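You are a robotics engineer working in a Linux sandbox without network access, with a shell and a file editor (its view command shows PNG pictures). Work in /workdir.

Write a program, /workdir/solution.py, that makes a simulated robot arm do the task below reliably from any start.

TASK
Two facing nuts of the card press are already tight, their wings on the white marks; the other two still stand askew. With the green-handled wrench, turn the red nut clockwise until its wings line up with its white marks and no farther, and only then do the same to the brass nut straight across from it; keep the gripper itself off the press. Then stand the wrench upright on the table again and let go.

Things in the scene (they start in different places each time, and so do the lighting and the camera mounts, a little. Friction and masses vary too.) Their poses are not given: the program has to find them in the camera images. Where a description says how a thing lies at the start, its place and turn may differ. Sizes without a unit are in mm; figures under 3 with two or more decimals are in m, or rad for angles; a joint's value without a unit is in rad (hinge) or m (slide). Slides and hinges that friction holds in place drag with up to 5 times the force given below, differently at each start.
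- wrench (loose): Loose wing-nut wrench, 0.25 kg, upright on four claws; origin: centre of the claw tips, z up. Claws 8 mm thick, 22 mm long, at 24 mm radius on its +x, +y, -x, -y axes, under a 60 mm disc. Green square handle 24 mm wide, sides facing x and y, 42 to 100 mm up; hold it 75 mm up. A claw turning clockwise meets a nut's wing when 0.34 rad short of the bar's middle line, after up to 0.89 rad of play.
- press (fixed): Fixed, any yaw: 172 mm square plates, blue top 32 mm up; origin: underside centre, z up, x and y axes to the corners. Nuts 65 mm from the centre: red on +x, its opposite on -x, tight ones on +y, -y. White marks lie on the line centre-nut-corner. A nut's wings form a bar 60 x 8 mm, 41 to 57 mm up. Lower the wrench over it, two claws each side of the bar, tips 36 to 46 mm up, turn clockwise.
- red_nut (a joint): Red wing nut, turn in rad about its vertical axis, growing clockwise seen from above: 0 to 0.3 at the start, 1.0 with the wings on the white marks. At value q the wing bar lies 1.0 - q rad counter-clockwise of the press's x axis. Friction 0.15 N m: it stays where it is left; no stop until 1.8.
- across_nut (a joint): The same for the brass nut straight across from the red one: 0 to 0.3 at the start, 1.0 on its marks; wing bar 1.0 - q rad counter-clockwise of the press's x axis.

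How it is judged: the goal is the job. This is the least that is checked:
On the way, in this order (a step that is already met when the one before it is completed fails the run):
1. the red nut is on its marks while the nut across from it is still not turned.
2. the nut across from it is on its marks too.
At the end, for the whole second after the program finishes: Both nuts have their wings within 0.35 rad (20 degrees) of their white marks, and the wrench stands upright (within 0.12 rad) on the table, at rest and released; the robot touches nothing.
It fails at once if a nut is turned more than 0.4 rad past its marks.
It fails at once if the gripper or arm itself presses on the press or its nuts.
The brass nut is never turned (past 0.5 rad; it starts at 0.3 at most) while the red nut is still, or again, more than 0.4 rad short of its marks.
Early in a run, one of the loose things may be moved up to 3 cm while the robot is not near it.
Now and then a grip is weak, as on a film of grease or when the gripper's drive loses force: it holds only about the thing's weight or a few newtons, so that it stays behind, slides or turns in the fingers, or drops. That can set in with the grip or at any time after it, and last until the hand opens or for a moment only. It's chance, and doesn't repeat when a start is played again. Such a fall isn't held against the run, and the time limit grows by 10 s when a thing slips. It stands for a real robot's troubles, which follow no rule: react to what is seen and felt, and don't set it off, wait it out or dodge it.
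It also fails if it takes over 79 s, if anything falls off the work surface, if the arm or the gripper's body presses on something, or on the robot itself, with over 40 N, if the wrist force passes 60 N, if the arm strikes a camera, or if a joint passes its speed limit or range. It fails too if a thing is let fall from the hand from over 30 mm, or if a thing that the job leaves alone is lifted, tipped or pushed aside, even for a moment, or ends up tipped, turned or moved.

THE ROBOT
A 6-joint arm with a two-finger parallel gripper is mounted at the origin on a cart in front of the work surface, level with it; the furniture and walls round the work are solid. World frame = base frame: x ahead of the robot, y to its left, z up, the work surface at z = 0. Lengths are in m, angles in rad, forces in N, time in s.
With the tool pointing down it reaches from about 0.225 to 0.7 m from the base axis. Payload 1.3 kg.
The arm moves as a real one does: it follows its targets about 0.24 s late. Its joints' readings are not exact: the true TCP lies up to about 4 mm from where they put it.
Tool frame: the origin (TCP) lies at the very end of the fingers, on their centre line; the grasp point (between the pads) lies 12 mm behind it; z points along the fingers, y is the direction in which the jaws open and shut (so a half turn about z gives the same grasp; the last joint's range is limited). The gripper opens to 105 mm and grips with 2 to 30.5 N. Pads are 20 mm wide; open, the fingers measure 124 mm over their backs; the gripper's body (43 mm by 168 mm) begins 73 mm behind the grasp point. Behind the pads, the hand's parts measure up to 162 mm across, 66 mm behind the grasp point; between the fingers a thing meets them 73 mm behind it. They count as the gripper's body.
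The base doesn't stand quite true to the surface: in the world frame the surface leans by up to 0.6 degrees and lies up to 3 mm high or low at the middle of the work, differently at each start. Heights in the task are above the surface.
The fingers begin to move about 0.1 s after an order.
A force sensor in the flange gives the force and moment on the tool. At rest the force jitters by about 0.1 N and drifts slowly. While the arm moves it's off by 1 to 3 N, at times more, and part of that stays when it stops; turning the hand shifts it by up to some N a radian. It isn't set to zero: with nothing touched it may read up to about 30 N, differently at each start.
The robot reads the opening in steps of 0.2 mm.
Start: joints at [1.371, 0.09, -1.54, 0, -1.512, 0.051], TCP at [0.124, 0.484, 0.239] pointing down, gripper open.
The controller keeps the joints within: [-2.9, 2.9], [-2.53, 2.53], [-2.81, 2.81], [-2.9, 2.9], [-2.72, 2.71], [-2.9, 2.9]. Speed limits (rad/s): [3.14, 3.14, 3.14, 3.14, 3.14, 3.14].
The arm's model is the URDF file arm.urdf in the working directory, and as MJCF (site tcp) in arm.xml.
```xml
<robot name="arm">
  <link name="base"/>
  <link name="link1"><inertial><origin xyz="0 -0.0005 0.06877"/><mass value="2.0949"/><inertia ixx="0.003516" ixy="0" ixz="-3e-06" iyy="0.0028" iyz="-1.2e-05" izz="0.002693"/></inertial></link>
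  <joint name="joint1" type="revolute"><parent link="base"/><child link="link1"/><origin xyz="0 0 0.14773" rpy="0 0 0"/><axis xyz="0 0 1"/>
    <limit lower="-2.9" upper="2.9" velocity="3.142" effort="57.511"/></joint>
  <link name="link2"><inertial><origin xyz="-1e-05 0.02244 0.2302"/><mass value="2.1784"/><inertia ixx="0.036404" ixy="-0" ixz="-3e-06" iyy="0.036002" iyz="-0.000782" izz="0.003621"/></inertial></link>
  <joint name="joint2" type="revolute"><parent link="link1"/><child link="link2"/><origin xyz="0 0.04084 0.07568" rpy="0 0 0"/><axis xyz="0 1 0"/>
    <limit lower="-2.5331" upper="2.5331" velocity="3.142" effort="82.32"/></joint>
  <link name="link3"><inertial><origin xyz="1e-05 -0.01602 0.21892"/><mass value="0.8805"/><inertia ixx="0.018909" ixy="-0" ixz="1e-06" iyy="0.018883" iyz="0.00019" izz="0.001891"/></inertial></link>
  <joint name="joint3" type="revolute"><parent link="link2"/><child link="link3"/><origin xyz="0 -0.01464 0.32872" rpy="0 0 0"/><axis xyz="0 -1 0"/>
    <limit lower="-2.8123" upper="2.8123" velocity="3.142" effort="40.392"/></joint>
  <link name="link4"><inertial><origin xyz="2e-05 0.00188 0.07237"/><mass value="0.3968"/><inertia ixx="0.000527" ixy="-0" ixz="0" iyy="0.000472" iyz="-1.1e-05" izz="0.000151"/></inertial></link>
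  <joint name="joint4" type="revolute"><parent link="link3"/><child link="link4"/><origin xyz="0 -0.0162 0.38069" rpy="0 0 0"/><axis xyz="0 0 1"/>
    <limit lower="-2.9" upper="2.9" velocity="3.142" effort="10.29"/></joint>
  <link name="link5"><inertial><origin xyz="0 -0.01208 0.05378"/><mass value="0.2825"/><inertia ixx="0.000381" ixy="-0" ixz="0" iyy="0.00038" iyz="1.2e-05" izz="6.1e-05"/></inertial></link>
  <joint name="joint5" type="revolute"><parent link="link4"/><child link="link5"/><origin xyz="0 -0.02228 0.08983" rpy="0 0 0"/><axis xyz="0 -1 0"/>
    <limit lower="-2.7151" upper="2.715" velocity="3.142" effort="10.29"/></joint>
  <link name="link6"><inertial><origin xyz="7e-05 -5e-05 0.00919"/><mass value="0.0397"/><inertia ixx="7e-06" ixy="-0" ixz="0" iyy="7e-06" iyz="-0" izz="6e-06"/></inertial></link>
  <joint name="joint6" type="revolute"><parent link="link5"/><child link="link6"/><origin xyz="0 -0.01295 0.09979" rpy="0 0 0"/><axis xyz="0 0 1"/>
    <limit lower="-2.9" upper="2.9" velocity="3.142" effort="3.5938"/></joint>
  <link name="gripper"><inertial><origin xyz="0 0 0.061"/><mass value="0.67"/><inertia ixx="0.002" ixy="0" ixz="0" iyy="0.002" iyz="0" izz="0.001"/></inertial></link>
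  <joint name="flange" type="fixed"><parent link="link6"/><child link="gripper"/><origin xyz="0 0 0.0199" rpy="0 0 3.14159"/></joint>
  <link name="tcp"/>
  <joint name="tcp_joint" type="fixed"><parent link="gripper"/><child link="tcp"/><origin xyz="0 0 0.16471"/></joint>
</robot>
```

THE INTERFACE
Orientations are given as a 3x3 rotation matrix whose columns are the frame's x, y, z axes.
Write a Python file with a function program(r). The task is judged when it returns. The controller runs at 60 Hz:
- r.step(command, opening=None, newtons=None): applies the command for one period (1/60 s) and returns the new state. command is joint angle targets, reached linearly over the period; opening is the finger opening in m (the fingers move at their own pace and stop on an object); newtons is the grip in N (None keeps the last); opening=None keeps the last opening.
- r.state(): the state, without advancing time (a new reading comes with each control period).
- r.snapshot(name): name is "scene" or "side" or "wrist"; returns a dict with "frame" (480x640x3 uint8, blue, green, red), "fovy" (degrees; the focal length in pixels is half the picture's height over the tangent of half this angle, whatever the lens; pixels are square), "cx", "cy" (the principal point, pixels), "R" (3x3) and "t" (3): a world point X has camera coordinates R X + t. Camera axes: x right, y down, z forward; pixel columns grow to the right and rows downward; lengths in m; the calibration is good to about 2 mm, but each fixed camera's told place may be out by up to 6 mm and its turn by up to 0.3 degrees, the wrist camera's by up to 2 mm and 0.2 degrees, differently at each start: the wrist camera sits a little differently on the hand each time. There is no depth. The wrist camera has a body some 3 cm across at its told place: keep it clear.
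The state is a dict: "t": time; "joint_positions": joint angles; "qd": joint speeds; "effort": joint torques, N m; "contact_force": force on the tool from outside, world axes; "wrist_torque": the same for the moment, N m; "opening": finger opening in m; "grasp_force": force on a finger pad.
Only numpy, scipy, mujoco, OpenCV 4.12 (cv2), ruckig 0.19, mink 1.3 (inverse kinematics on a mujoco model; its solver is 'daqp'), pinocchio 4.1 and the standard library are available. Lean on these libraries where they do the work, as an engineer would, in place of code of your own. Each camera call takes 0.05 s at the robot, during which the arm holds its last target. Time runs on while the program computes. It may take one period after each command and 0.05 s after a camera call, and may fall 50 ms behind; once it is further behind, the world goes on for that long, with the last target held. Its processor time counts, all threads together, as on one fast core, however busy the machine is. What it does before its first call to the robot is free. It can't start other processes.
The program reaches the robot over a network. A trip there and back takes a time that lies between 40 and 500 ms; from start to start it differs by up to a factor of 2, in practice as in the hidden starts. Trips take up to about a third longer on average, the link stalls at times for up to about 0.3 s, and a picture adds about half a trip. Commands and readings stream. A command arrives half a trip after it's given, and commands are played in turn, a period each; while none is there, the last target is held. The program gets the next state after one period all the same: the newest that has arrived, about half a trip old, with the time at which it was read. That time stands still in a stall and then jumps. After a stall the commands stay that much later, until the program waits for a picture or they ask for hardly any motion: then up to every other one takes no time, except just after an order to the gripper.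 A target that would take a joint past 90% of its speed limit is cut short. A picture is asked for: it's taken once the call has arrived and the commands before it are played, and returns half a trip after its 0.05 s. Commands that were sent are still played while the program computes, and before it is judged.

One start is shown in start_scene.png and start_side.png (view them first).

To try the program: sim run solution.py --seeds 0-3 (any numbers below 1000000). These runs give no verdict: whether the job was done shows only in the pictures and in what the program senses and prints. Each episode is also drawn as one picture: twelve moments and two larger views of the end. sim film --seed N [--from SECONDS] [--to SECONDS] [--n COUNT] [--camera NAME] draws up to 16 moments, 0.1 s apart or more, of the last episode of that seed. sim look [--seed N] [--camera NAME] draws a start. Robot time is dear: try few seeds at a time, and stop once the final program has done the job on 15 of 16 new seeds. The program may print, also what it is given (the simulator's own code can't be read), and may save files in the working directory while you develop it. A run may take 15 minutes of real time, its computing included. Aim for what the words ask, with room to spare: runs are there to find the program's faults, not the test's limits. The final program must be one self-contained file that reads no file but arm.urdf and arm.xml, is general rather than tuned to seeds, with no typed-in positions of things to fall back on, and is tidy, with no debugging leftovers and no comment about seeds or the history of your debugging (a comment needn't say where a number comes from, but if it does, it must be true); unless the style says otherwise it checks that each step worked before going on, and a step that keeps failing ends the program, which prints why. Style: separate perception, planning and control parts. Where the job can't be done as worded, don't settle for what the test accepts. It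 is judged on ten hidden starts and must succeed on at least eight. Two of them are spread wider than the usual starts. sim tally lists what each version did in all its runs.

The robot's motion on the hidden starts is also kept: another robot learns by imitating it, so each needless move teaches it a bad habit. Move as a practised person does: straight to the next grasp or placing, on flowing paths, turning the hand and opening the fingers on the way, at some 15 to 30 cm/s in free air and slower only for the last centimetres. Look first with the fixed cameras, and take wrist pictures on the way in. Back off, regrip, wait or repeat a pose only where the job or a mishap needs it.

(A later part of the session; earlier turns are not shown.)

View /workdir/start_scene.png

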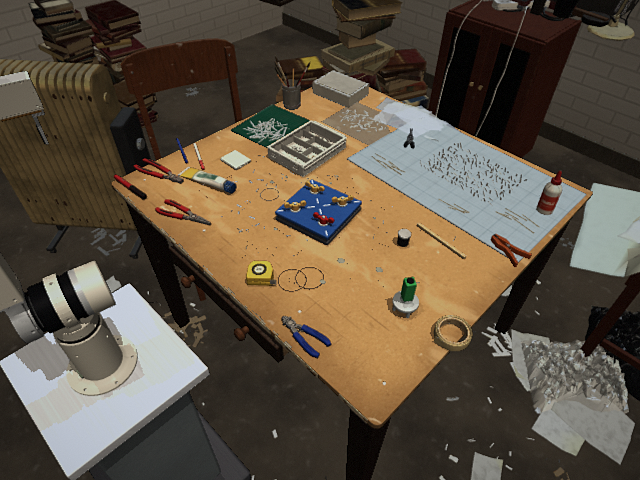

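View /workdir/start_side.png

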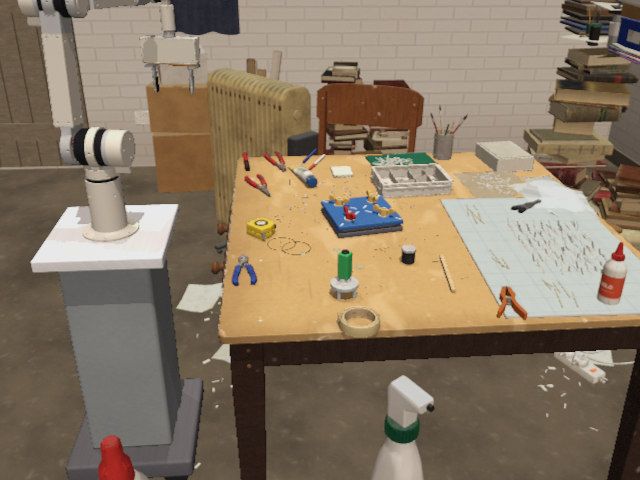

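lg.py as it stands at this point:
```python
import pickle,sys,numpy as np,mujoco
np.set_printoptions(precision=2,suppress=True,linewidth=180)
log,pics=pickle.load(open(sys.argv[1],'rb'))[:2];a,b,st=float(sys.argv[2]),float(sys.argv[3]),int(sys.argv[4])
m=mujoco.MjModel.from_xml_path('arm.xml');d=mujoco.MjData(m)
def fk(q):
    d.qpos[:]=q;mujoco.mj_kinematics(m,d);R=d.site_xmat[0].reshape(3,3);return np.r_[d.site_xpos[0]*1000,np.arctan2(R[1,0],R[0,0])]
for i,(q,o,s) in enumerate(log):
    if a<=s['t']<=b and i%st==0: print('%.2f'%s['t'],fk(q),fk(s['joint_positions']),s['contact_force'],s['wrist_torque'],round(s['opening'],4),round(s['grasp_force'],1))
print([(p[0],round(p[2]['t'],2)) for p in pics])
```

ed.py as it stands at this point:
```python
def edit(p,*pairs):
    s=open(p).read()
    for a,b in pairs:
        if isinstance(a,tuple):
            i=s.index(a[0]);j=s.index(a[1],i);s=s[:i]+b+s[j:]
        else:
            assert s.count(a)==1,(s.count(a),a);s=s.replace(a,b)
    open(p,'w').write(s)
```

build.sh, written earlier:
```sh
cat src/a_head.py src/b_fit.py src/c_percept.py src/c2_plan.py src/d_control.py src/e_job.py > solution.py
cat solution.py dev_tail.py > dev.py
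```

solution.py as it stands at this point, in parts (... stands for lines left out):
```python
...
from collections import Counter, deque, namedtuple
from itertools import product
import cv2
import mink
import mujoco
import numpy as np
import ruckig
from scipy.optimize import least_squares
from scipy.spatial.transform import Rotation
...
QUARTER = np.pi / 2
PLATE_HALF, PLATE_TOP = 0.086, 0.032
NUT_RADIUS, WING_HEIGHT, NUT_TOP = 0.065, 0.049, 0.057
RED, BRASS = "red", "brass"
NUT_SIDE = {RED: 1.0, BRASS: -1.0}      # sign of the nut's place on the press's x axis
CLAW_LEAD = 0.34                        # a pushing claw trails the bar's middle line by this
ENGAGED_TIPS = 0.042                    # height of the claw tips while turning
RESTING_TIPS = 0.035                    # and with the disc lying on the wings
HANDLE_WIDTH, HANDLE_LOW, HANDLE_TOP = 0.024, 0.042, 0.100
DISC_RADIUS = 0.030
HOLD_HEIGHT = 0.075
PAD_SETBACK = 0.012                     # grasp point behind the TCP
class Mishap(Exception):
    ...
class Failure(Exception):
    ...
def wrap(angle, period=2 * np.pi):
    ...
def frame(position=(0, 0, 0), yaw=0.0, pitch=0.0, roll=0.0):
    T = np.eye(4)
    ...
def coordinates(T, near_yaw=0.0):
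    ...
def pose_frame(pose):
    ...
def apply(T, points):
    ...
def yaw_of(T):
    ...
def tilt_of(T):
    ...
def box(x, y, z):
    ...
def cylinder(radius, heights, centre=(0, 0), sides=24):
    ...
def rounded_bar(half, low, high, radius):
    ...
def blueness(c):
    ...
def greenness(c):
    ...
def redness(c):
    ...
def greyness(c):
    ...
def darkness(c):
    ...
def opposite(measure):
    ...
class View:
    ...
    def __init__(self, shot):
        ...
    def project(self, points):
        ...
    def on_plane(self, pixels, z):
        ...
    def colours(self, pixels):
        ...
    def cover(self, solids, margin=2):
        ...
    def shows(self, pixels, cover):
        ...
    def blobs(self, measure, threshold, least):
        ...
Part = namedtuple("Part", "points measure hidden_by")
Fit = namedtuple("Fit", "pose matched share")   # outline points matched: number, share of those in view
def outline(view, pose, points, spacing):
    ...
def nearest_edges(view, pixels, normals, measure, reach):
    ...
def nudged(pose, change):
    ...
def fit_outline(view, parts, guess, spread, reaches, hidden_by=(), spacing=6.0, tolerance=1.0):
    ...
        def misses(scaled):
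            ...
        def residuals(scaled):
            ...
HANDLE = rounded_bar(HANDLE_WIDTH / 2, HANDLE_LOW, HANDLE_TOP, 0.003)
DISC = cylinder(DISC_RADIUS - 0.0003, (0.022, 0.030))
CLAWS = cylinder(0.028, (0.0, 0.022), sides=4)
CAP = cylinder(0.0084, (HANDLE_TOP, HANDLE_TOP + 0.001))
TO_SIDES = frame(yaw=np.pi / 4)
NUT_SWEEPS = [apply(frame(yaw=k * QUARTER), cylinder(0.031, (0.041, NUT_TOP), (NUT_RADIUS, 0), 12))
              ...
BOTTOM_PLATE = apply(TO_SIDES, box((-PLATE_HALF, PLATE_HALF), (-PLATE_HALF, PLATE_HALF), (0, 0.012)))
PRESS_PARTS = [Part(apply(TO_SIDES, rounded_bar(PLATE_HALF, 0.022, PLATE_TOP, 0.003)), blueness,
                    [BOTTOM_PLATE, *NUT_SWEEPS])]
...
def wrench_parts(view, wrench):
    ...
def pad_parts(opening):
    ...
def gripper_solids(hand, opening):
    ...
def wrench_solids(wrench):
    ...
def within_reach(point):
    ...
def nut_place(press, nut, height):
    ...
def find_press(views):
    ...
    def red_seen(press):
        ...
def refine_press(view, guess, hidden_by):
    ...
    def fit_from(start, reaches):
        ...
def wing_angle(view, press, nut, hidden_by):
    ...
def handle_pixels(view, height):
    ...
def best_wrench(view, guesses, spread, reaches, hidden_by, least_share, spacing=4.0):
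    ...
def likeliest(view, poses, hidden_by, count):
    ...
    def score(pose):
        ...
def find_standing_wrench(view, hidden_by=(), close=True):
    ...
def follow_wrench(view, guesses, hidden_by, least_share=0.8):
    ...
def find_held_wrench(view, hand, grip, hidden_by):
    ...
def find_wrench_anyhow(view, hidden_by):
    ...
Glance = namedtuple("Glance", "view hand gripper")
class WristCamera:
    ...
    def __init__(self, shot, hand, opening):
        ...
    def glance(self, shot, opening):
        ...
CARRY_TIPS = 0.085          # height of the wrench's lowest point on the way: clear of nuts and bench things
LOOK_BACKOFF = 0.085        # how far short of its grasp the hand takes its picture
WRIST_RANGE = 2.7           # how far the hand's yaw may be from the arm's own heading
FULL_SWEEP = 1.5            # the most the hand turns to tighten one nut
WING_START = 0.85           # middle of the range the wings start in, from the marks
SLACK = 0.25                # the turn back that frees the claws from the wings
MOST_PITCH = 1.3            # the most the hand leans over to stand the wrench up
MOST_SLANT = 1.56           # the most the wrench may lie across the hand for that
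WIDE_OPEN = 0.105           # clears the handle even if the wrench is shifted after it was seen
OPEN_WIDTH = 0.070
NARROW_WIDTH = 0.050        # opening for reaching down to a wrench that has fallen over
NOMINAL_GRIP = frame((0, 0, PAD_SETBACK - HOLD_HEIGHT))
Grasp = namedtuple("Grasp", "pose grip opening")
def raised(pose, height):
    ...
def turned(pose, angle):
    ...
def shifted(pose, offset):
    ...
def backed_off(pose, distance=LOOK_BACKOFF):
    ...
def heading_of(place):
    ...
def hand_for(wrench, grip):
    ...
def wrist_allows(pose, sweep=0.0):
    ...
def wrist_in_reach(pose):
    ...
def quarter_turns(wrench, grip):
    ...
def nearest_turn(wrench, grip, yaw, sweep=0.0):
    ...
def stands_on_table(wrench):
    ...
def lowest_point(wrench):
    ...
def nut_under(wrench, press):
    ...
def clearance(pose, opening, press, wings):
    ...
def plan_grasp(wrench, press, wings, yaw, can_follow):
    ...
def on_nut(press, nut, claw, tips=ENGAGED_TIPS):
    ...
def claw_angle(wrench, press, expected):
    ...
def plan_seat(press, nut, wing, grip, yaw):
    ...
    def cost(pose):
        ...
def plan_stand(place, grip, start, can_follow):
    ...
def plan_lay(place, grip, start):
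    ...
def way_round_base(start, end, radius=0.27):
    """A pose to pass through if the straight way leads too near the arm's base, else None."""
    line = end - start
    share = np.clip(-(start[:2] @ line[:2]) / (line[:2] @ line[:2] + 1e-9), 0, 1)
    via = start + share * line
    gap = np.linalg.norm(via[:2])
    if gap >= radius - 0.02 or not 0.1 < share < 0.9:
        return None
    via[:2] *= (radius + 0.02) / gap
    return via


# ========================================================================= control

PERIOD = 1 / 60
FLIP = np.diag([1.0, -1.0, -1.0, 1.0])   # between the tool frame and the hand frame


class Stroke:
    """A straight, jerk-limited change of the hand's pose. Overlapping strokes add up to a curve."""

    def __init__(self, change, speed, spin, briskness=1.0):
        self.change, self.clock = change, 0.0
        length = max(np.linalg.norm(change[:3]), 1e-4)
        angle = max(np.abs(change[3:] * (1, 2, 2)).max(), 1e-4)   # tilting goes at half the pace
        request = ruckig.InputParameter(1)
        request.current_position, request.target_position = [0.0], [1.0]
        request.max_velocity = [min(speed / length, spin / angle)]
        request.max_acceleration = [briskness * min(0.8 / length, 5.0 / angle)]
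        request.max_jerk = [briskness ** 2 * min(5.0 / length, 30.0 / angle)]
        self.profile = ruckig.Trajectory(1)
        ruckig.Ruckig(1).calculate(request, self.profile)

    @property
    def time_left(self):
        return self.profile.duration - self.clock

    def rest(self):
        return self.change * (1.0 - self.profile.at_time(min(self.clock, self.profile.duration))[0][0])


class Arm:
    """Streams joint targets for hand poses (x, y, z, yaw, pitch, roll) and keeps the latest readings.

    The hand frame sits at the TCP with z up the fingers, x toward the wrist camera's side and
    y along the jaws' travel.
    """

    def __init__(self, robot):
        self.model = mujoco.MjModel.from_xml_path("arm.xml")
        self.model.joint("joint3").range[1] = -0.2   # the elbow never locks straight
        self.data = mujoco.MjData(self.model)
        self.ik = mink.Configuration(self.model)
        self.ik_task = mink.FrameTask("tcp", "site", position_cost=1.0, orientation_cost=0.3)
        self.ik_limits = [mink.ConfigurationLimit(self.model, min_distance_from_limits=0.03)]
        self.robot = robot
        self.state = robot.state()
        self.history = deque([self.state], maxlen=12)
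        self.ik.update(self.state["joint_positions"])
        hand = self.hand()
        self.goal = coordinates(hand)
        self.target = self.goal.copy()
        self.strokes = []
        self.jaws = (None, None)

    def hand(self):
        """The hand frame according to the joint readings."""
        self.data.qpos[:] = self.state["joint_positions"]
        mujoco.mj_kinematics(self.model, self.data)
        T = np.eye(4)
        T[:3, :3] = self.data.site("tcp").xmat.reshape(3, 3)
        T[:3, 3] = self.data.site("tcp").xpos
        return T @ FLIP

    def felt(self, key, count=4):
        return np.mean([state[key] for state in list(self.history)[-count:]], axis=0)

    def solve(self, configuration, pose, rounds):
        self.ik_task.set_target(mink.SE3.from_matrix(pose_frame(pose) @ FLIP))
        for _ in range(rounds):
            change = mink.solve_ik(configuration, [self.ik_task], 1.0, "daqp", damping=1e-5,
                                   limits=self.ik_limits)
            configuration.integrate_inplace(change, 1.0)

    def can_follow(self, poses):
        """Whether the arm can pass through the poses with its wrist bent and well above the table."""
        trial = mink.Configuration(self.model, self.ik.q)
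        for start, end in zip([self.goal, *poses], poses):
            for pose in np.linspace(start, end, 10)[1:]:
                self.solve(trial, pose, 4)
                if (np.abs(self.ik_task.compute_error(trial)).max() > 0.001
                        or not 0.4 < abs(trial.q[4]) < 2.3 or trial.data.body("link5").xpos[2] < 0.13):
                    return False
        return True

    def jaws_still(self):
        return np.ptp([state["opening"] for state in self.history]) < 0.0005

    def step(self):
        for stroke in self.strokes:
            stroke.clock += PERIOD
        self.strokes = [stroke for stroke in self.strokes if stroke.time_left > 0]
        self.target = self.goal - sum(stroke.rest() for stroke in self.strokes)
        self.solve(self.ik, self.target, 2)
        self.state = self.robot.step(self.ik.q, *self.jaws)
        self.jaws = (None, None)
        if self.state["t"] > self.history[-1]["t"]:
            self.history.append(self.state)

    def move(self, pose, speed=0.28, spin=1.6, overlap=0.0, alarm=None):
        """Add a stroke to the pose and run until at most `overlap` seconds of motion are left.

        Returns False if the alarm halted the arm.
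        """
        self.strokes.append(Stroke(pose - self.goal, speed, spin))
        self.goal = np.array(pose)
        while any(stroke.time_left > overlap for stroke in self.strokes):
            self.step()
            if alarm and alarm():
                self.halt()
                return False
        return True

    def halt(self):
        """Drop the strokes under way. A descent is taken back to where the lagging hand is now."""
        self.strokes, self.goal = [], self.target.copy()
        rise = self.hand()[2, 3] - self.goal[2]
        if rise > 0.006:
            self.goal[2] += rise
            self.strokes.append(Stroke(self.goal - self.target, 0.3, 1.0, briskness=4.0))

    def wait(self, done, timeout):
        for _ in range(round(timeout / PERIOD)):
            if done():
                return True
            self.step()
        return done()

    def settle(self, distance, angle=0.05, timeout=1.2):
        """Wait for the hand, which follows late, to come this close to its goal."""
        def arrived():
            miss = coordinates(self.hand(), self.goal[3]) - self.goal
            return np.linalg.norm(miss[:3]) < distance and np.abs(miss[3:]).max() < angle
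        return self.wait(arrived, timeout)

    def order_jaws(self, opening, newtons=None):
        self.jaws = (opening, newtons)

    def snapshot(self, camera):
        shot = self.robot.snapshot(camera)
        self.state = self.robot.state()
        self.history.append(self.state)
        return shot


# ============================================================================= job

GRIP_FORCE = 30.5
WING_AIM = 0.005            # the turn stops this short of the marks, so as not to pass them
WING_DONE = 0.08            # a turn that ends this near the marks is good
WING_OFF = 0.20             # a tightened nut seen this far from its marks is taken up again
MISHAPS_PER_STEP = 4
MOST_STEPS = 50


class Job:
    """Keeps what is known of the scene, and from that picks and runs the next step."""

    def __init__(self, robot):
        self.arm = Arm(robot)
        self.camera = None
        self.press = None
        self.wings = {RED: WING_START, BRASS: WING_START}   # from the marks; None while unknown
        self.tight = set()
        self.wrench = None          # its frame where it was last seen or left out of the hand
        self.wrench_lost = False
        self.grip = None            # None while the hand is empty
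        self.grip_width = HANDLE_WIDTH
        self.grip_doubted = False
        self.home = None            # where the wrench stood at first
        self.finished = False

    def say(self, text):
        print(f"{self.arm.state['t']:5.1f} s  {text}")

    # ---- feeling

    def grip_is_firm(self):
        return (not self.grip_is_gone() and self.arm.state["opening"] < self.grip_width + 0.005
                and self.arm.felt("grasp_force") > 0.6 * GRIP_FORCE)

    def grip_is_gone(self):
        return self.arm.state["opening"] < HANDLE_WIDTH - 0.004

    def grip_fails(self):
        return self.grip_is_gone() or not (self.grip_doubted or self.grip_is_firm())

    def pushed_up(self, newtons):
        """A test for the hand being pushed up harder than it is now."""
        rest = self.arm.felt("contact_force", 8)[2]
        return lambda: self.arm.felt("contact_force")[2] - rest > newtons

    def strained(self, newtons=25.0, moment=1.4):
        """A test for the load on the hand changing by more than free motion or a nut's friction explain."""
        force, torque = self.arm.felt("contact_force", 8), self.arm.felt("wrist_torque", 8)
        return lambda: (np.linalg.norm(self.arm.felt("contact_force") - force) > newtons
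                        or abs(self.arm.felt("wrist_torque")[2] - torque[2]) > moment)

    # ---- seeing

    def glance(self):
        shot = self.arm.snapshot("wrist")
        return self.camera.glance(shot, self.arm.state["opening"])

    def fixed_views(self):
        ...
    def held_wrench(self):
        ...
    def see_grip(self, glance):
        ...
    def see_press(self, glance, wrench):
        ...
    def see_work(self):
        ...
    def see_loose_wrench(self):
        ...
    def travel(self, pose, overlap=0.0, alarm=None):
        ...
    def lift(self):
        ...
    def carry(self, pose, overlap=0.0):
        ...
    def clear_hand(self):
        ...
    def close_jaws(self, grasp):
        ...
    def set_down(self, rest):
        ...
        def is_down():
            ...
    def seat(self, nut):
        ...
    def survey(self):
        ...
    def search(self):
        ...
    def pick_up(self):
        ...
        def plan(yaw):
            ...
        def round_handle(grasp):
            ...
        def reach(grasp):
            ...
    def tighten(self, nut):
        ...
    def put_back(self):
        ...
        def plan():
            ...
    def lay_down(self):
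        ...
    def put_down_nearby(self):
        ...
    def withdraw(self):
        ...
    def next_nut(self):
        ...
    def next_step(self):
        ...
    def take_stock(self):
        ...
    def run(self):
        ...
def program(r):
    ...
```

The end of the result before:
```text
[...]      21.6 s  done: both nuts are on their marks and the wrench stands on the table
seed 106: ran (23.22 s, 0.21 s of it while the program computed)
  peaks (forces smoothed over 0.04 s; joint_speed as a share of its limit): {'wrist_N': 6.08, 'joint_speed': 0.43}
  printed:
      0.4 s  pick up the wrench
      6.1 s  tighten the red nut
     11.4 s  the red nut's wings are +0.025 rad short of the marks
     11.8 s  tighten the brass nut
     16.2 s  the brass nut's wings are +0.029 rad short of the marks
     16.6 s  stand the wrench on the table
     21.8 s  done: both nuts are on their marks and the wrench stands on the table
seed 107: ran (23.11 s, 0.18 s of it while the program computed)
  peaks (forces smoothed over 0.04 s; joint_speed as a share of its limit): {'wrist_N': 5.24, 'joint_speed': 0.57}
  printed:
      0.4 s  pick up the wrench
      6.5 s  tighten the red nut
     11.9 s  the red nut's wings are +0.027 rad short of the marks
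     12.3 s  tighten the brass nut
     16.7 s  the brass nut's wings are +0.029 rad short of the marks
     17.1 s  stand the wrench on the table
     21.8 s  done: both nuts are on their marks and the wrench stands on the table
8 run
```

```bash
cd /workdir; sim run dev.py --seeds 101 | tee /tmp/o | grep -v drawn; f=$(grep -o 'data/r_[0-9_]*.pk' /tmp/o); python lg.py $f 5.6 14.2 10
```

```text
seed 101: ran (24.74 s, 0.37 s of it while the program computed)
  peaks (forces smoothed over 0.04 s; joint_speed as a share of its limit): {'wrist_N': 3.9, 'joint_speed': 0.55}
  printed:
      0.0 s  look over the bench
      0.3 s  pick up the wrench
      5.8 s  tighten the red nut
      7.8 s  mishap: the grip failed, or the wrench met something, on the way
      8.3 s  tighten the red nut
     11.6 s  the red nut's wings are +0.028 rad short of the marks
     12.0 s  tighten the brass nut
     13.5 s  mishap: the grip failed, or the wrench met something, on the way
     13.8 s  tighten the brass nut
     16.7 s  the brass nut's wings are +0.037 rad short of the marks
     17.1 s  stand the wrench on the table
     20.4 s  withdraw
     21.4 s  done: both nuts are on their marks and the wrench stands on the table
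    TRUTH [0.010000000000000786, 0.030000000000000804]
    saved data/r_216029_2504.pk
1 run
5.68 [ 547.1  -196.13   61.6     1.29] [ 547.25 -196.06   61.87    1.29] [ 16.44 -27.3   -6.92] [ 0.23  0.49 -1.4 ] 0.037 0.0
5.85 [ 547.1  -196.13   61.85    1.29] [ 547.36 -196.12   61.78    1.29] [ 16.81 -27.44  -6.79] [ 0.22  0.39 -1.39] 0.0238 30.5
6.02 [ 547.1  -196.13   71.86    1.29] [ 547.36 -196.12   61.78    1.29] [ 16.51 -27.4   -6.84] [ 0.21  0.39 -1.38] 0.0238 30.5
6.17 [ 547.1  -196.13  101.09    1.29] [ 544.77 -195.38   62.      1.29] [ 17.13 -27.37  -9.29] [ 0.18  0.42 -1.41] 0.0238 30.5
6.35 [ 547.17 -195.89  132.96    1.29] [ 543.59 -195.     80.06    1.29] [ 16.47 -26.94 -10.53] [ 0.19  0.51 -1.38] 0.0238 30.5
6.52 [ 550.05 -186.31  147.53    1.33] [ 546.41 -195.87  111.72    1.29] [ 16.5  -27.29 -10.55] [ 0.19  0.5  -1.4 ] 0.0238 30.5
6.68 [ 559.09 -156.18  148.45    1.46] [ 548.05 -192.47  134.36    1.31] [ 16.14 -28.    -9.63] [ 0.12  0.53 -1.38] 0.0238 30.5
6.85 [ 572.18 -112.54  148.38    1.65] [ 554.38 -172.31  144.03    1.4 ] [ 15.04 -28.39  -8.79] [ 0.14  0.48 -1.31] 0.0238 30.5
7.02 [585.59 -67.85 148.31   1.83] [ 565.13 -137.74  148.68    1.54] [ 15.45 -27.84 -10.57] [ 0.16  0.42 -1.18] 0.0238 30.5
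7.17 [599.   -23.15 148.23   2.02] [577.89 -98.25 152.12   1.71] [ 13.94 -29.11  -9.19] [ 0.16  0.35 -0.99] 0.0238 30.5
7.34 [612.41  21.55 148.16   2.21] [591.14 -54.44 152.31   1.9 ] [ 12.29 -29.33  -9.48] [ 0.18  0.26 -0.75] 0.0238 30.5
7.52 [625.79  66.13 148.09   2.4 ] [605.29  -7.68 152.48   2.09] [ 13.12 -30.56 -10.64] [ 0.19  0.18 -0.42] 0.0238 30.5
7.67 [636.77 102.73 148.03   2.55] [618.06  34.84 152.61   2.27] [ 13.16 -30.88  -9.69] [ 0.23  0.12 -0.16] 0.0238 30.5
7.85 [640.86 116.38 148.01   2.61] [630.68  77.83 152.59   2.45] [ 12.78 -31.64 -10.57] [0.31 0.04 0.15] 0.0238 30.5
8.02 [640.86 116.38 148.01   2.61] [637.75 103.94 152.16   2.55] [ 12.9  -32.15  -9.9 ] [0.38 0.02 0.36] 0.0238 30.5
8.30 [640.87 116.41 148.     2.61] [640.41 114.41 149.03   2.6 ] [ 13.18 -33.35  -9.96] [0.33 0.01 0.42] 0.0238 30.5
8.47 [642.11 119.54 146.75   2.62] [640.76 115.57 148.32   2.61] [ 13.12 -33.28  -9.89] [0.33 0.02 0.41] 0.0238 30.5
8.75 [642.58 120.5  146.37   2.63] [641.75 119.07 146.83   2.62] [ 13.22 -33.48  -9.79] [0.33 0.01 0.45] 0.0238 30.5
8.84 [647.84 121.78 144.58   2.64] [641.91 119.69 146.54   2.62] [ 12.96 -33.11  -9.73] [0.34 0.02 0.45] 0.0238 30.5
8.84 [650.95 122.54 132.78   2.65] [641.91 119.69 146.54   2.62] [ 12.96 -33.11  -9.73] [0.34 0.02 0.45] 0.0238 30.5
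9.25 [650.95 122.54 119.45   2.65] [644.26 120.82 146.31   2.63] [ 12.51 -33.5   -9.74] [0.32 0.03 0.47] 0.0238 30.5
9.42 [650.95 122.54 106.85   2.65] [647.73 121.8  143.64   2.64] [ 12.78 -33.43  -9.34] [0.32 0.02 0.48] 0.0238 30.5
9.58 [650.95 122.54 103.66   2.64] [651.91 122.88 136.6    2.65] [ 13.2  -33.19  -8.81] [0.33 0.   0.51] 0.0238 30.5
9.75 [650.92 122.52 103.66   2.56] [651.65 122.77 122.93   2.65] [ 13.45 -33.11  -9.59] [0.32 0.02 0.49] 0.0238 30.5
9.91 [650.87 122.49 103.66   2.37] [650.96 122.58 111.11   2.65] [ 13.48 -33.29  -9.24] [0.33 0.04 0.49] 0.0238 30.5
10.08 [650.82 122.45 103.66   2.17] [650.94 122.54 105.71   2.63] [ 13.2  -33.25  -9.68] [0.32 0.03 0.47] 0.0238 30.5
10.24 [650.76 122.42 103.66   1.97] [651.11 122.57 104.55   2.56] [ 13.33 -32.7   -9.98] [0.3  0.06 0.33] 0.0238 30.5
10.41 [650.71 122.38 103.66   1.77] [651.03 122.54 103.93   2.41] [ 12.99 -32.11  -8.79] [0.28 0.09 0.08] 0.0238 30.5
10.57 [650.65 122.35 103.65   1.57] [650.96 122.52 103.54   2.22] [ 13.38 -31.12 -10.19] [ 0.22  0.16 -0.25] 0.0238 30.5
10.74 [650.6  122.32 103.65   1.4 ] [650.8  122.42 103.48   2.03] [ 12.02 -31.44  -9.04] [ 0.05  0.62 -0.25] 0.0238 30.5
10.91 [650.58 122.3  103.65   1.33] [650.76 122.41 103.46   1.83] [ 12.18 -29.49  -8.37] [ 0.03  0.73 -0.54] 0.0238 30.5
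11.08 [650.58 122.3  103.65   1.33] [650.69 122.42 103.33   1.62] [ 13.88 -29.    -7.3 ] [ 0.14  0.67 -0.8 ] 0.0238 30.5
11.24 [650.58 122.3  103.65   1.33] [650.65 122.52 102.7    1.47] [ 14.27 -28.22  -7.53] [ 0.17  0.66 -0.97] 0.0238 30.5
11.42 [650.58 122.3  103.65   1.33] [650.64 122.57 102.32   1.37] [ 14.91 -26.94  -6.9 ] [ 0.2   0.64 -1.03] 0.0238 30.5
11.72 [650.58 122.3  103.65   1.33] [650.6  122.56 101.84   1.33] [ 15.88 -27.38  -7.13] [ 0.25  0.49 -1.07] 0.0238 30.5
11.88 [650.58 122.3  103.65   1.41] [650.51 122.54 101.88   1.33] [ 17.5  -27.08  -9.76] [ 0.28  0.15 -1.09] 0.0238 30.5
12.04 [650.58 122.3  103.68   1.54] [650.21 122.47 102.1    1.37] [ 16.41 -27.18  -9.73] [ 0.22  0.47 -1.32] 0.0238 30.5
12.21 [650.58 122.3  110.23   1.58] [650.16 122.71 102.21   1.46] [ 15.28 -27.65  -9.9 ] [ 0.2   0.44 -1.26] 0.0238 30.5
12.38 [650.54 122.24 130.57   1.58] [648.35 122.71 103.52   1.54] [ 15.82 -27.76 -10.74] [ 0.17  0.41 -1.2 ] 0.0238 30.5
12.54 [647.17 117.19 145.26   1.63] [648.2  122.96 116.01   1.57] [ 15.04 -28.52 -11.27] [ 0.16  0.4  -1.15] 0.0238 30.5
12.72 [634.98  98.95 146.39   1.81] [648.76 120.16 135.89   1.61] [ 14.57 -27.4  -10.46] [ 0.15  0.41 -1.11] 0.0238 30.5
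12.88 [617.24  72.38 146.08   2.07] [643.85 109.78 146.52   1.72] [ 14.46 -27.96  -9.44] [ 0.21  0.3  -0.99] 0.0238 30.5
13.05 [599.16  45.32 145.77   2.34] [628.87  87.63 148.4    1.94] [ 14.03 -28.44  -9.52] [ 0.17  0.26 -0.7 ] 0.0238 30.5
13.22 [584.56  23.46 145.52   2.55] [612.15  62.22 148.88   2.18] [ 13.64 -30.93  -9.32] [ 0.19  0.17 -0.32] 0.0238 30.5
13.38 [578.81  14.84 145.42   2.64] [596.91  39.3  148.92   2.4 ] [ 12.96 -32.16  -9.3 ] [0.2  0.11 0.06] 0.0238 30.5
13.55 [578.47  14.34 145.41   2.64] [585.84  22.95 148.89   2.56] [ 13.56 -34.07  -9.74] [0.24 0.07 0.33] 0.0238 30.5
13.83 [578.47  14.34 145.41   2.64] [580.4   15.69 147.75   2.63] [ 13.07 -32.83  -9.84] [0.28 0.03 0.45] 0.0238 30.5
14.00 [578.56  14.32 145.22   2.65] [579.11  14.88 146.18   2.64] [ 13.7  -33.02 -10.14] [0.3  0.04 0.45] 0.0238 30.5
[('wrist', 0.09), ('scene', 0.21), ('side', 0.33), ('wrist', 3.97), ('wrist', 5.11), ('wrist', 8.27), ('wrist', 8.7), ('wrist', 11.62), ('wrist', 13.82), ('wrist', 14.12), ('wrist', 16.67), ('wrist', 19.1), ('wrist', 21.36), ('wrist', 23.36)]
```

```bash
cd /workdir; python - <<'E'
from ed import edit
edit('src/e_job.py',(("    def strained","    # ---- seeing"),'''    def strained(self, newtons=25.0):
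        """A test for the force on the hand changing by more than motion or turning a nut explains."""
        rest = self.arm.felt("contact_force", 8)
        return lambda: np.linalg.norm(self.arm.felt("contact_force") - rest) > newtons

'''))
E
sh build.sh; sim run solution.py --seeds 200-207 | grep -v "look over\|withdraw\|tighten the\|stand the wrench"
```

```bash
cd /workdir; sim run solution.py --seeds 208-215 | grep -v "look over\|withdraw\|tighten the\|stand the wrench"; sim tally
```

```text
seed 200: ran (21.19 s, 0.33 s of it while the program computed)
  peaks (forces smoothed over 0.04 s; joint_speed as a share of its limit): {'wrist_N': 6.43, 'joint_speed': 0.38}
  printed:
      0.4 s  pick up the wrench
     10.6 s  the red nut's wings are +0.030 rad short of the marks
     15.1 s  the brass nut's wings are +0.025 rad short of the marks
     19.8 s  done: both nuts are on their marks and the wrench stands on the table
seed 201: ran (23.26 s, 0.1 s of it while the program computed)
  peaks (forces smoothed over 0.04 s; joint_speed as a share of its limit): {'wrist_N': 4.45, 'joint_speed': 0.54}
  printed:
      0.4 s  pick up the wrench
     11.8 s  the red nut's wings are +0.021 rad short of the marks
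     16.8 s  the brass nut's wings are +0.024 rad short of the marks
     21.9 s  done: both nuts are on their marks and the wrench stands on the table
seed 202: ran (24.17 s, 0.1 s of it while the program computed)
  peaks (forces smoothed over 0.04 s; joint_speed as a share of its limit): {'wrist_N': 4.97, 'joint_speed': 0.57}
  printed:
      0.4 s  pick up the wrench
     12.6 s  the red nut's wings are +0.019 rad short of the marks
     17.3 s  the brass nut's wings are +0.028 rad short of the marks
     22.9 s  done: both nuts are on their marks and the wrench stands on the table
seed 203: ran (22.85 s, 0.1 s of it while the program computed)
  peaks (forces smoothed over 0.04 s; joint_speed as a share of its limit): {'wrist_N': 4.02, 'joint_speed': 0.38}
  printed:
      0.4 s  pick up the wrench
     11.2 s  the red nut's wings are +0.032 rad short of the marks
     15.8 s  the brass nut's wings are +0.023 rad short of the marks
     21.5 s  done: both nuts are on their marks and the wrench stands on the table
seed 204: ran (22.37 s, 0.21 s of it while the program computed)
  peaks (forces smoothed over 0.04 s; joint_speed as a share of its limit): {'wrist_N': 3.75, 'joint_speed': 0.38}
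  printed:
      0.4 s  pick up the wrench
     10.9 s  the red nut's wings are +0.030 rad short of the marks
     15.6 s  the brass nut's wings are +0.022 rad short of the marks
     21.0 s  done: both nuts are on their marks and the wrench stands on the table
seed 205: ran (21.61 s, 0.1 s of it while the program computed)
  peaks (forces smoothed over 0.04 s; joint_speed as a share of its limit): {'wrist_N': 4.87, 'joint_speed': 0.38}
  printed:
      0.3 s  pick up the wrench
     10.7 s  the red nut's wings are +0.034 rad short of the marks
     15.1 s  the brass nut's wings are +0.031 rad short of the marks
     20.2 s  done: both nuts are on their marks and the wrench stands on the table
seed 206: ran (23.04 s, 0.27 s of it while the program computed)
  peaks (forces smoothed over 0.04 s; joint_speed as a share of its limit): {'wrist_N': 5.94, 'joint_speed': 0.39}
  printed:
      0.3 s  pick up the wrench
     11.5 s  the red nut's wings are +0.028 rad short of the marks
     16.1 s  the brass nut's wings are +0.028 rad short of the marks
     21.7 s  done: both nuts are on their marks and the wrench stands on the table
seed 207: ran (22.21 s, 0.13 s of it while the program computed)
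  peaks (forces smoothed over 0.04 s; joint_speed as a share of its limit): {'wrist_N': 3.81, 'joint_speed': 0.52}
  printed:
      0.4 s  pick up the wrench
     11.3 s  the red nut's wings are +0.023 rad short of the marks
     15.8 s  the brass nut's wings are +0.029 rad short of the marks
     20.9 s  done: both nuts are on their marks and the wrench stands on the table
seed 200 drawn, picture: /workdir/pics/film_55_200.png
seed 201 drawn, picture: /workdir/pics/film_55_201.png
seed 202 drawn, picture: /workdir/pics/film_55_202.png
seed 203 drawn, picture: /workdir/pics/film_55_203.png
seed 204 drawn, picture: /workdir/pics/film_55_204.png
seed 205 drawn, picture: /workdir/pics/film_55_205.png
seed 206 drawn, picture: /workdir/pics/film_55_206.png
seed 207 drawn, picture: /workdir/pics/film_55_207.png
8 run
```

```text
seed 208: ran (22.41 s, 0.36 s of it while the program computed)
  peaks (forces smoothed over 0.04 s; joint_speed as a share of its limit): {'wrist_N': 3.13, 'joint_speed': 0.53}
  printed:
      0.4 s  pick up the wrench
     11.0 s  the red nut's wings are +0.010 rad short of the marks
     16.1 s  the brass nut's wings are +0.032 rad short of the marks
     21.0 s  done: both nuts are on their marks and the wrench stands on the table
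seed 209: ran (22.46 s, 0.33 s of it while the program computed)
  peaks (forces smoothed over 0.04 s; joint_speed as a share of its limit): {'wrist_N': 3.63, 'joint_speed': 0.49}
  printed:
      0.5 s  pick up the wrench
     10.8 s  the red nut's wings are +0.027 rad short of the marks
     16.0 s  the brass nut's wings are +0.013 rad short of the marks
     21.1 s  done: both nuts are on their marks and the wrench stands on the table
seed 210: ran (22.98 s, 0.23 s of it while the program computed)
  peaks (forces smoothed over 0.04 s; joint_speed as a share of its limit): {'wrist_N': 4.37, 'joint_speed': 0.51}
  printed:
      0.3 s  pick up the wrench
     11.7 s  the red nut's wings are +0.029 rad short of the marks
     16.3 s  the brass nut's wings are +0.034 rad short of the marks
     21.6 s  done: both nuts are on their marks and the wrench stands on the table
seed 211: ran (22.82 s, 0.23 s of it while the program computed)
  peaks (forces smoothed over 0.04 s; joint_speed as a share of its limit): {'wrist_N': 4.38, 'joint_speed': 0.56}
  printed:
      0.4 s  pick up the wrench
     12.0 s  the red nut's wings are +0.027 rad short of the marks
     16.5 s  the brass nut's wings are +0.027 rad short of the marks
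     21.4 s  done: both nuts are on their marks and the wrench stands on the table
seed 212: ran (23.34 s, 0.23 s of it while the program computed)
  peaks (forces smoothed over 0.04 s; joint_speed as a share of its limit): {'wrist_N': 4.34, 'joint_speed': 0.59}
  printed:
      0.3 s  pick up the wrench
     11.9 s  the red nut's wings are +0.028 rad short of the marks
     16.6 s  the brass nut's wings are +0.019 rad short of the marks
     22.0 s  done: both nuts are on their marks and the wrench stands on the table
seed 213: ran (20.65 s, 0.1 s of it while the program computed)
  peaks (forces smoothed over 0.04 s; joint_speed as a share of its limit): {'wrist_N': 5.13, 'joint_speed': 0.4}
  printed:
      0.3 s  pick up the wrench
      9.8 s  the red nut's wings are +0.027 rad short of the marks
     14.5 s  the brass nut's wings are +0.034 rad short of the marks
     19.3 s  done: both nuts are on their marks and the wrench stands on the table
seed 214: ran (22.49 s, 0.23 s of it while the program computed)
  peaks (forces smoothed over 0.04 s; joint_speed as a share of its limit): {'wrist_N': 5.47, 'joint_speed': 0.55}
  printed:
      0.3 s  pick up the wrench
     10.9 s  the red nut's wings are +0.027 rad short of the marks
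     15.8 s  the brass nut's wings are +0.081 rad short of the marks
     16.4 s  the brass nut's wings are +0.030 rad short of the marks
     21.1 s  done: both nuts are on their marks and the wrench stands on the table
seed 215: ran (23.02 s, 0.27 s of it while the program computed)
  peaks (forces smoothed over 0.04 s; joint_speed as a share of its limit): {'wrist_N': 4.12, 'joint_speed': 0.55}
  printed:
      0.3 s  pick up the wrench
     11.1 s  the red nut's wings are +0.033 rad short of the marks
     16.4 s  the brass nut's wings are +0.039 rad short of the marks
     21.6 s  done: both nuts are on their marks and the wrench stands on the table
seed 208 drawn, picture: /workdir/pics/film_63_208.png
seed 209 drawn, picture: /workdir/pics/film_63_209.png
seed 210 drawn, picture: /workdir/pics/film_63_210.png
seed 211 drawn, picture: /workdir/pics/film_63_211.png
seed 212 drawn, picture: /workdir/pics/film_63_212.png
seed 213 drawn, picture: /workdir/pics/film_63_213.png
seed 214 drawn, picture: /workdir/pics/film_63_214.png
seed 215 drawn, picture: /workdir/pics/film_63_215.png
8 run
version 1, probe.py: 6 runs, on seeds 0-5; peak wrist force 0 N, highest fall 0 mm, largest shift of a thing to be left alone 0 mm
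version 2, probe2.py: 2 runs, on seeds 0-1; peak wrist force 0 N, highest fall 0 mm, largest shift of a thing to be left alone 0 mm
version 3, probe3.py: 1 runs, on seeds 1; peak wrist force 9 N, highest fall 0 mm, largest shift of a thing to be left alone 0 mm
version 4, dev.py: 4 runs, on seeds 0-3; peak wrist force 9 N, highest fall 0 mm, largest shift of a thing to be left alone 0 mm
version 5, dev.py: 8 runs, on seeds 4-11; peak wrist force 7 N, highest fall 0 mm, largest shift of a thing to be left alone 0 mm
version 6, dev.py: 4 runs, on seeds 12-15; peak wrist force 9 N, highest fall 48 mm, largest shift of a thing to be left alone 0 mm
version 7, dev.py: 5 runs, on seeds 15-19; peak wrist force 7 N, highest fall 48 mm, largest shift of a thing to be left alone 0 mm
version 8, dev.py: 4 runs, on seeds 15,20-22; peak wrist force 5 N, highest fall 72 mm, largest shift of a thing to be left alone 0 mm
version 9, dev.py: 4 runs, on seeds 23-26; peak wrist force 34 N, highest fall 36 mm, largest shift of a thing to be left alone 0 mm
version 10, solution.py: 8 runs, on seeds 100-107; peak wrist force 6 N, highest fall 0 mm, largest shift of a thing to be left alone 0 mm
version 11, dev.py: 1 runs, on seeds 101; peak wrist force 4 N, highest fall 0 mm, largest shift of a thing to be left alone 0 mm
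version 12, solution.py as it stands: 16 runs, on seeds 200-215; peak wrist force 6 N, highest fall 0 mm, largest shift of a thing to be left alone 0 mm
```

```bash
cd /workdir; python - <<'E'
import cv2,glob,numpy as np
T=[]
for s in range(200,216):
    im=cv2.imread(glob.glob('pics/film_*_%d.png'%s)[0])[675:,600:]
    T.append(cv2.resize(im[150:320,215:445],None,fx=2.15,fy=2.15,interpolation=cv2.INTER_CUBIC))
cv2.imwrite('pics/a.png',np.vstack([np.hstack(T[i:i+4]) for i in range(0,16,4)]))
E
grep -n -i "seed\|dbg\|debug\|open(" solution.py; wc -l solution.py
```

View /workdir/pics/a.png

```text
1252 solution.py
```

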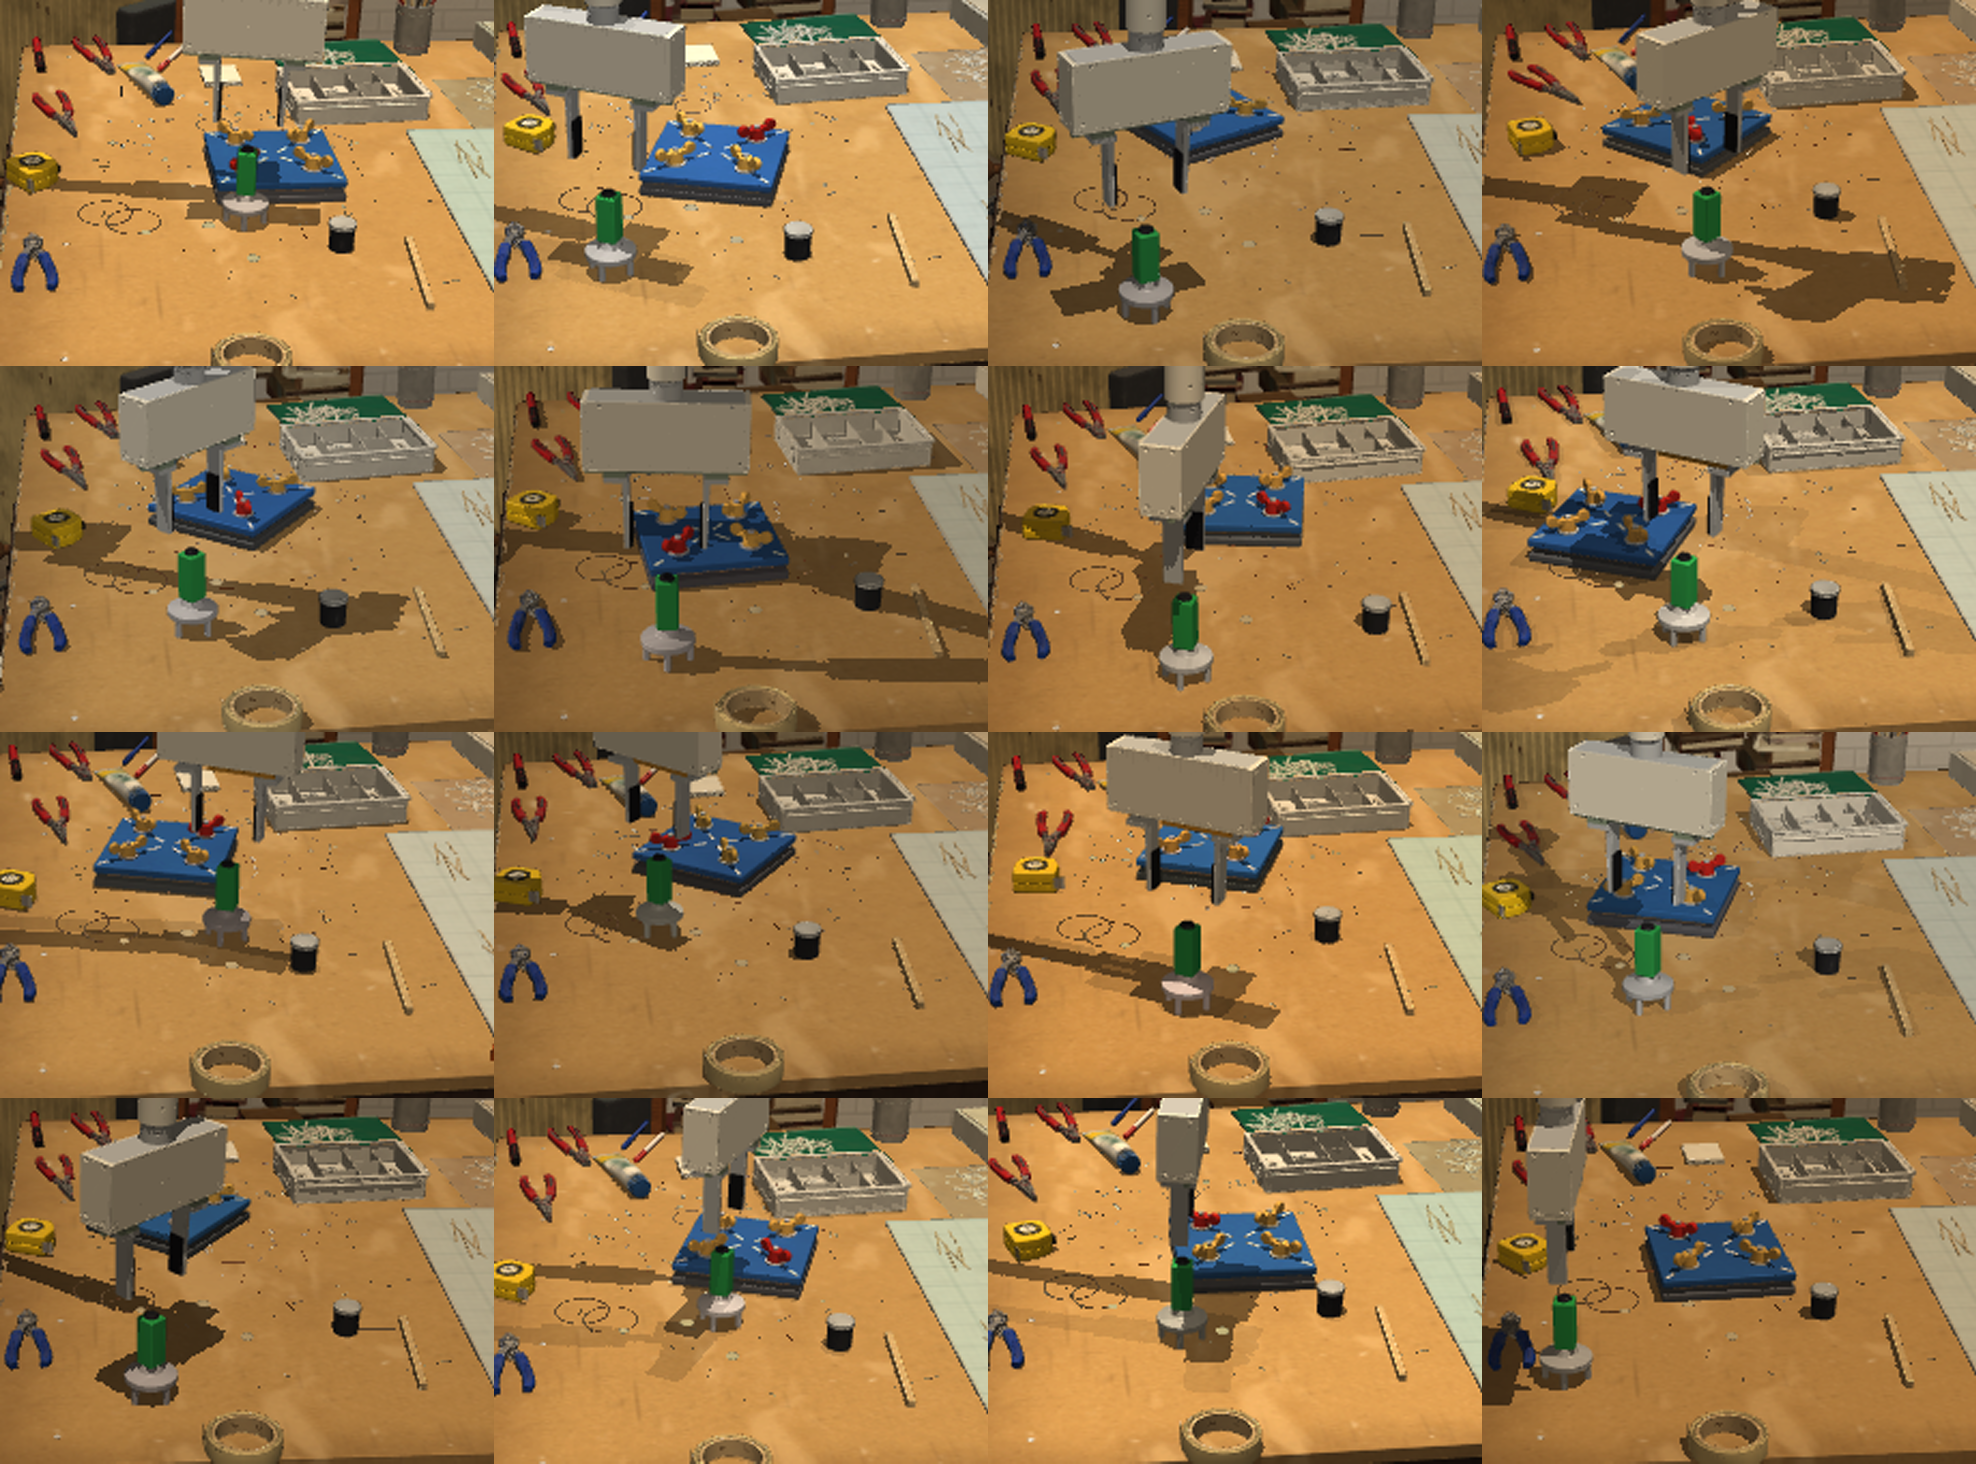

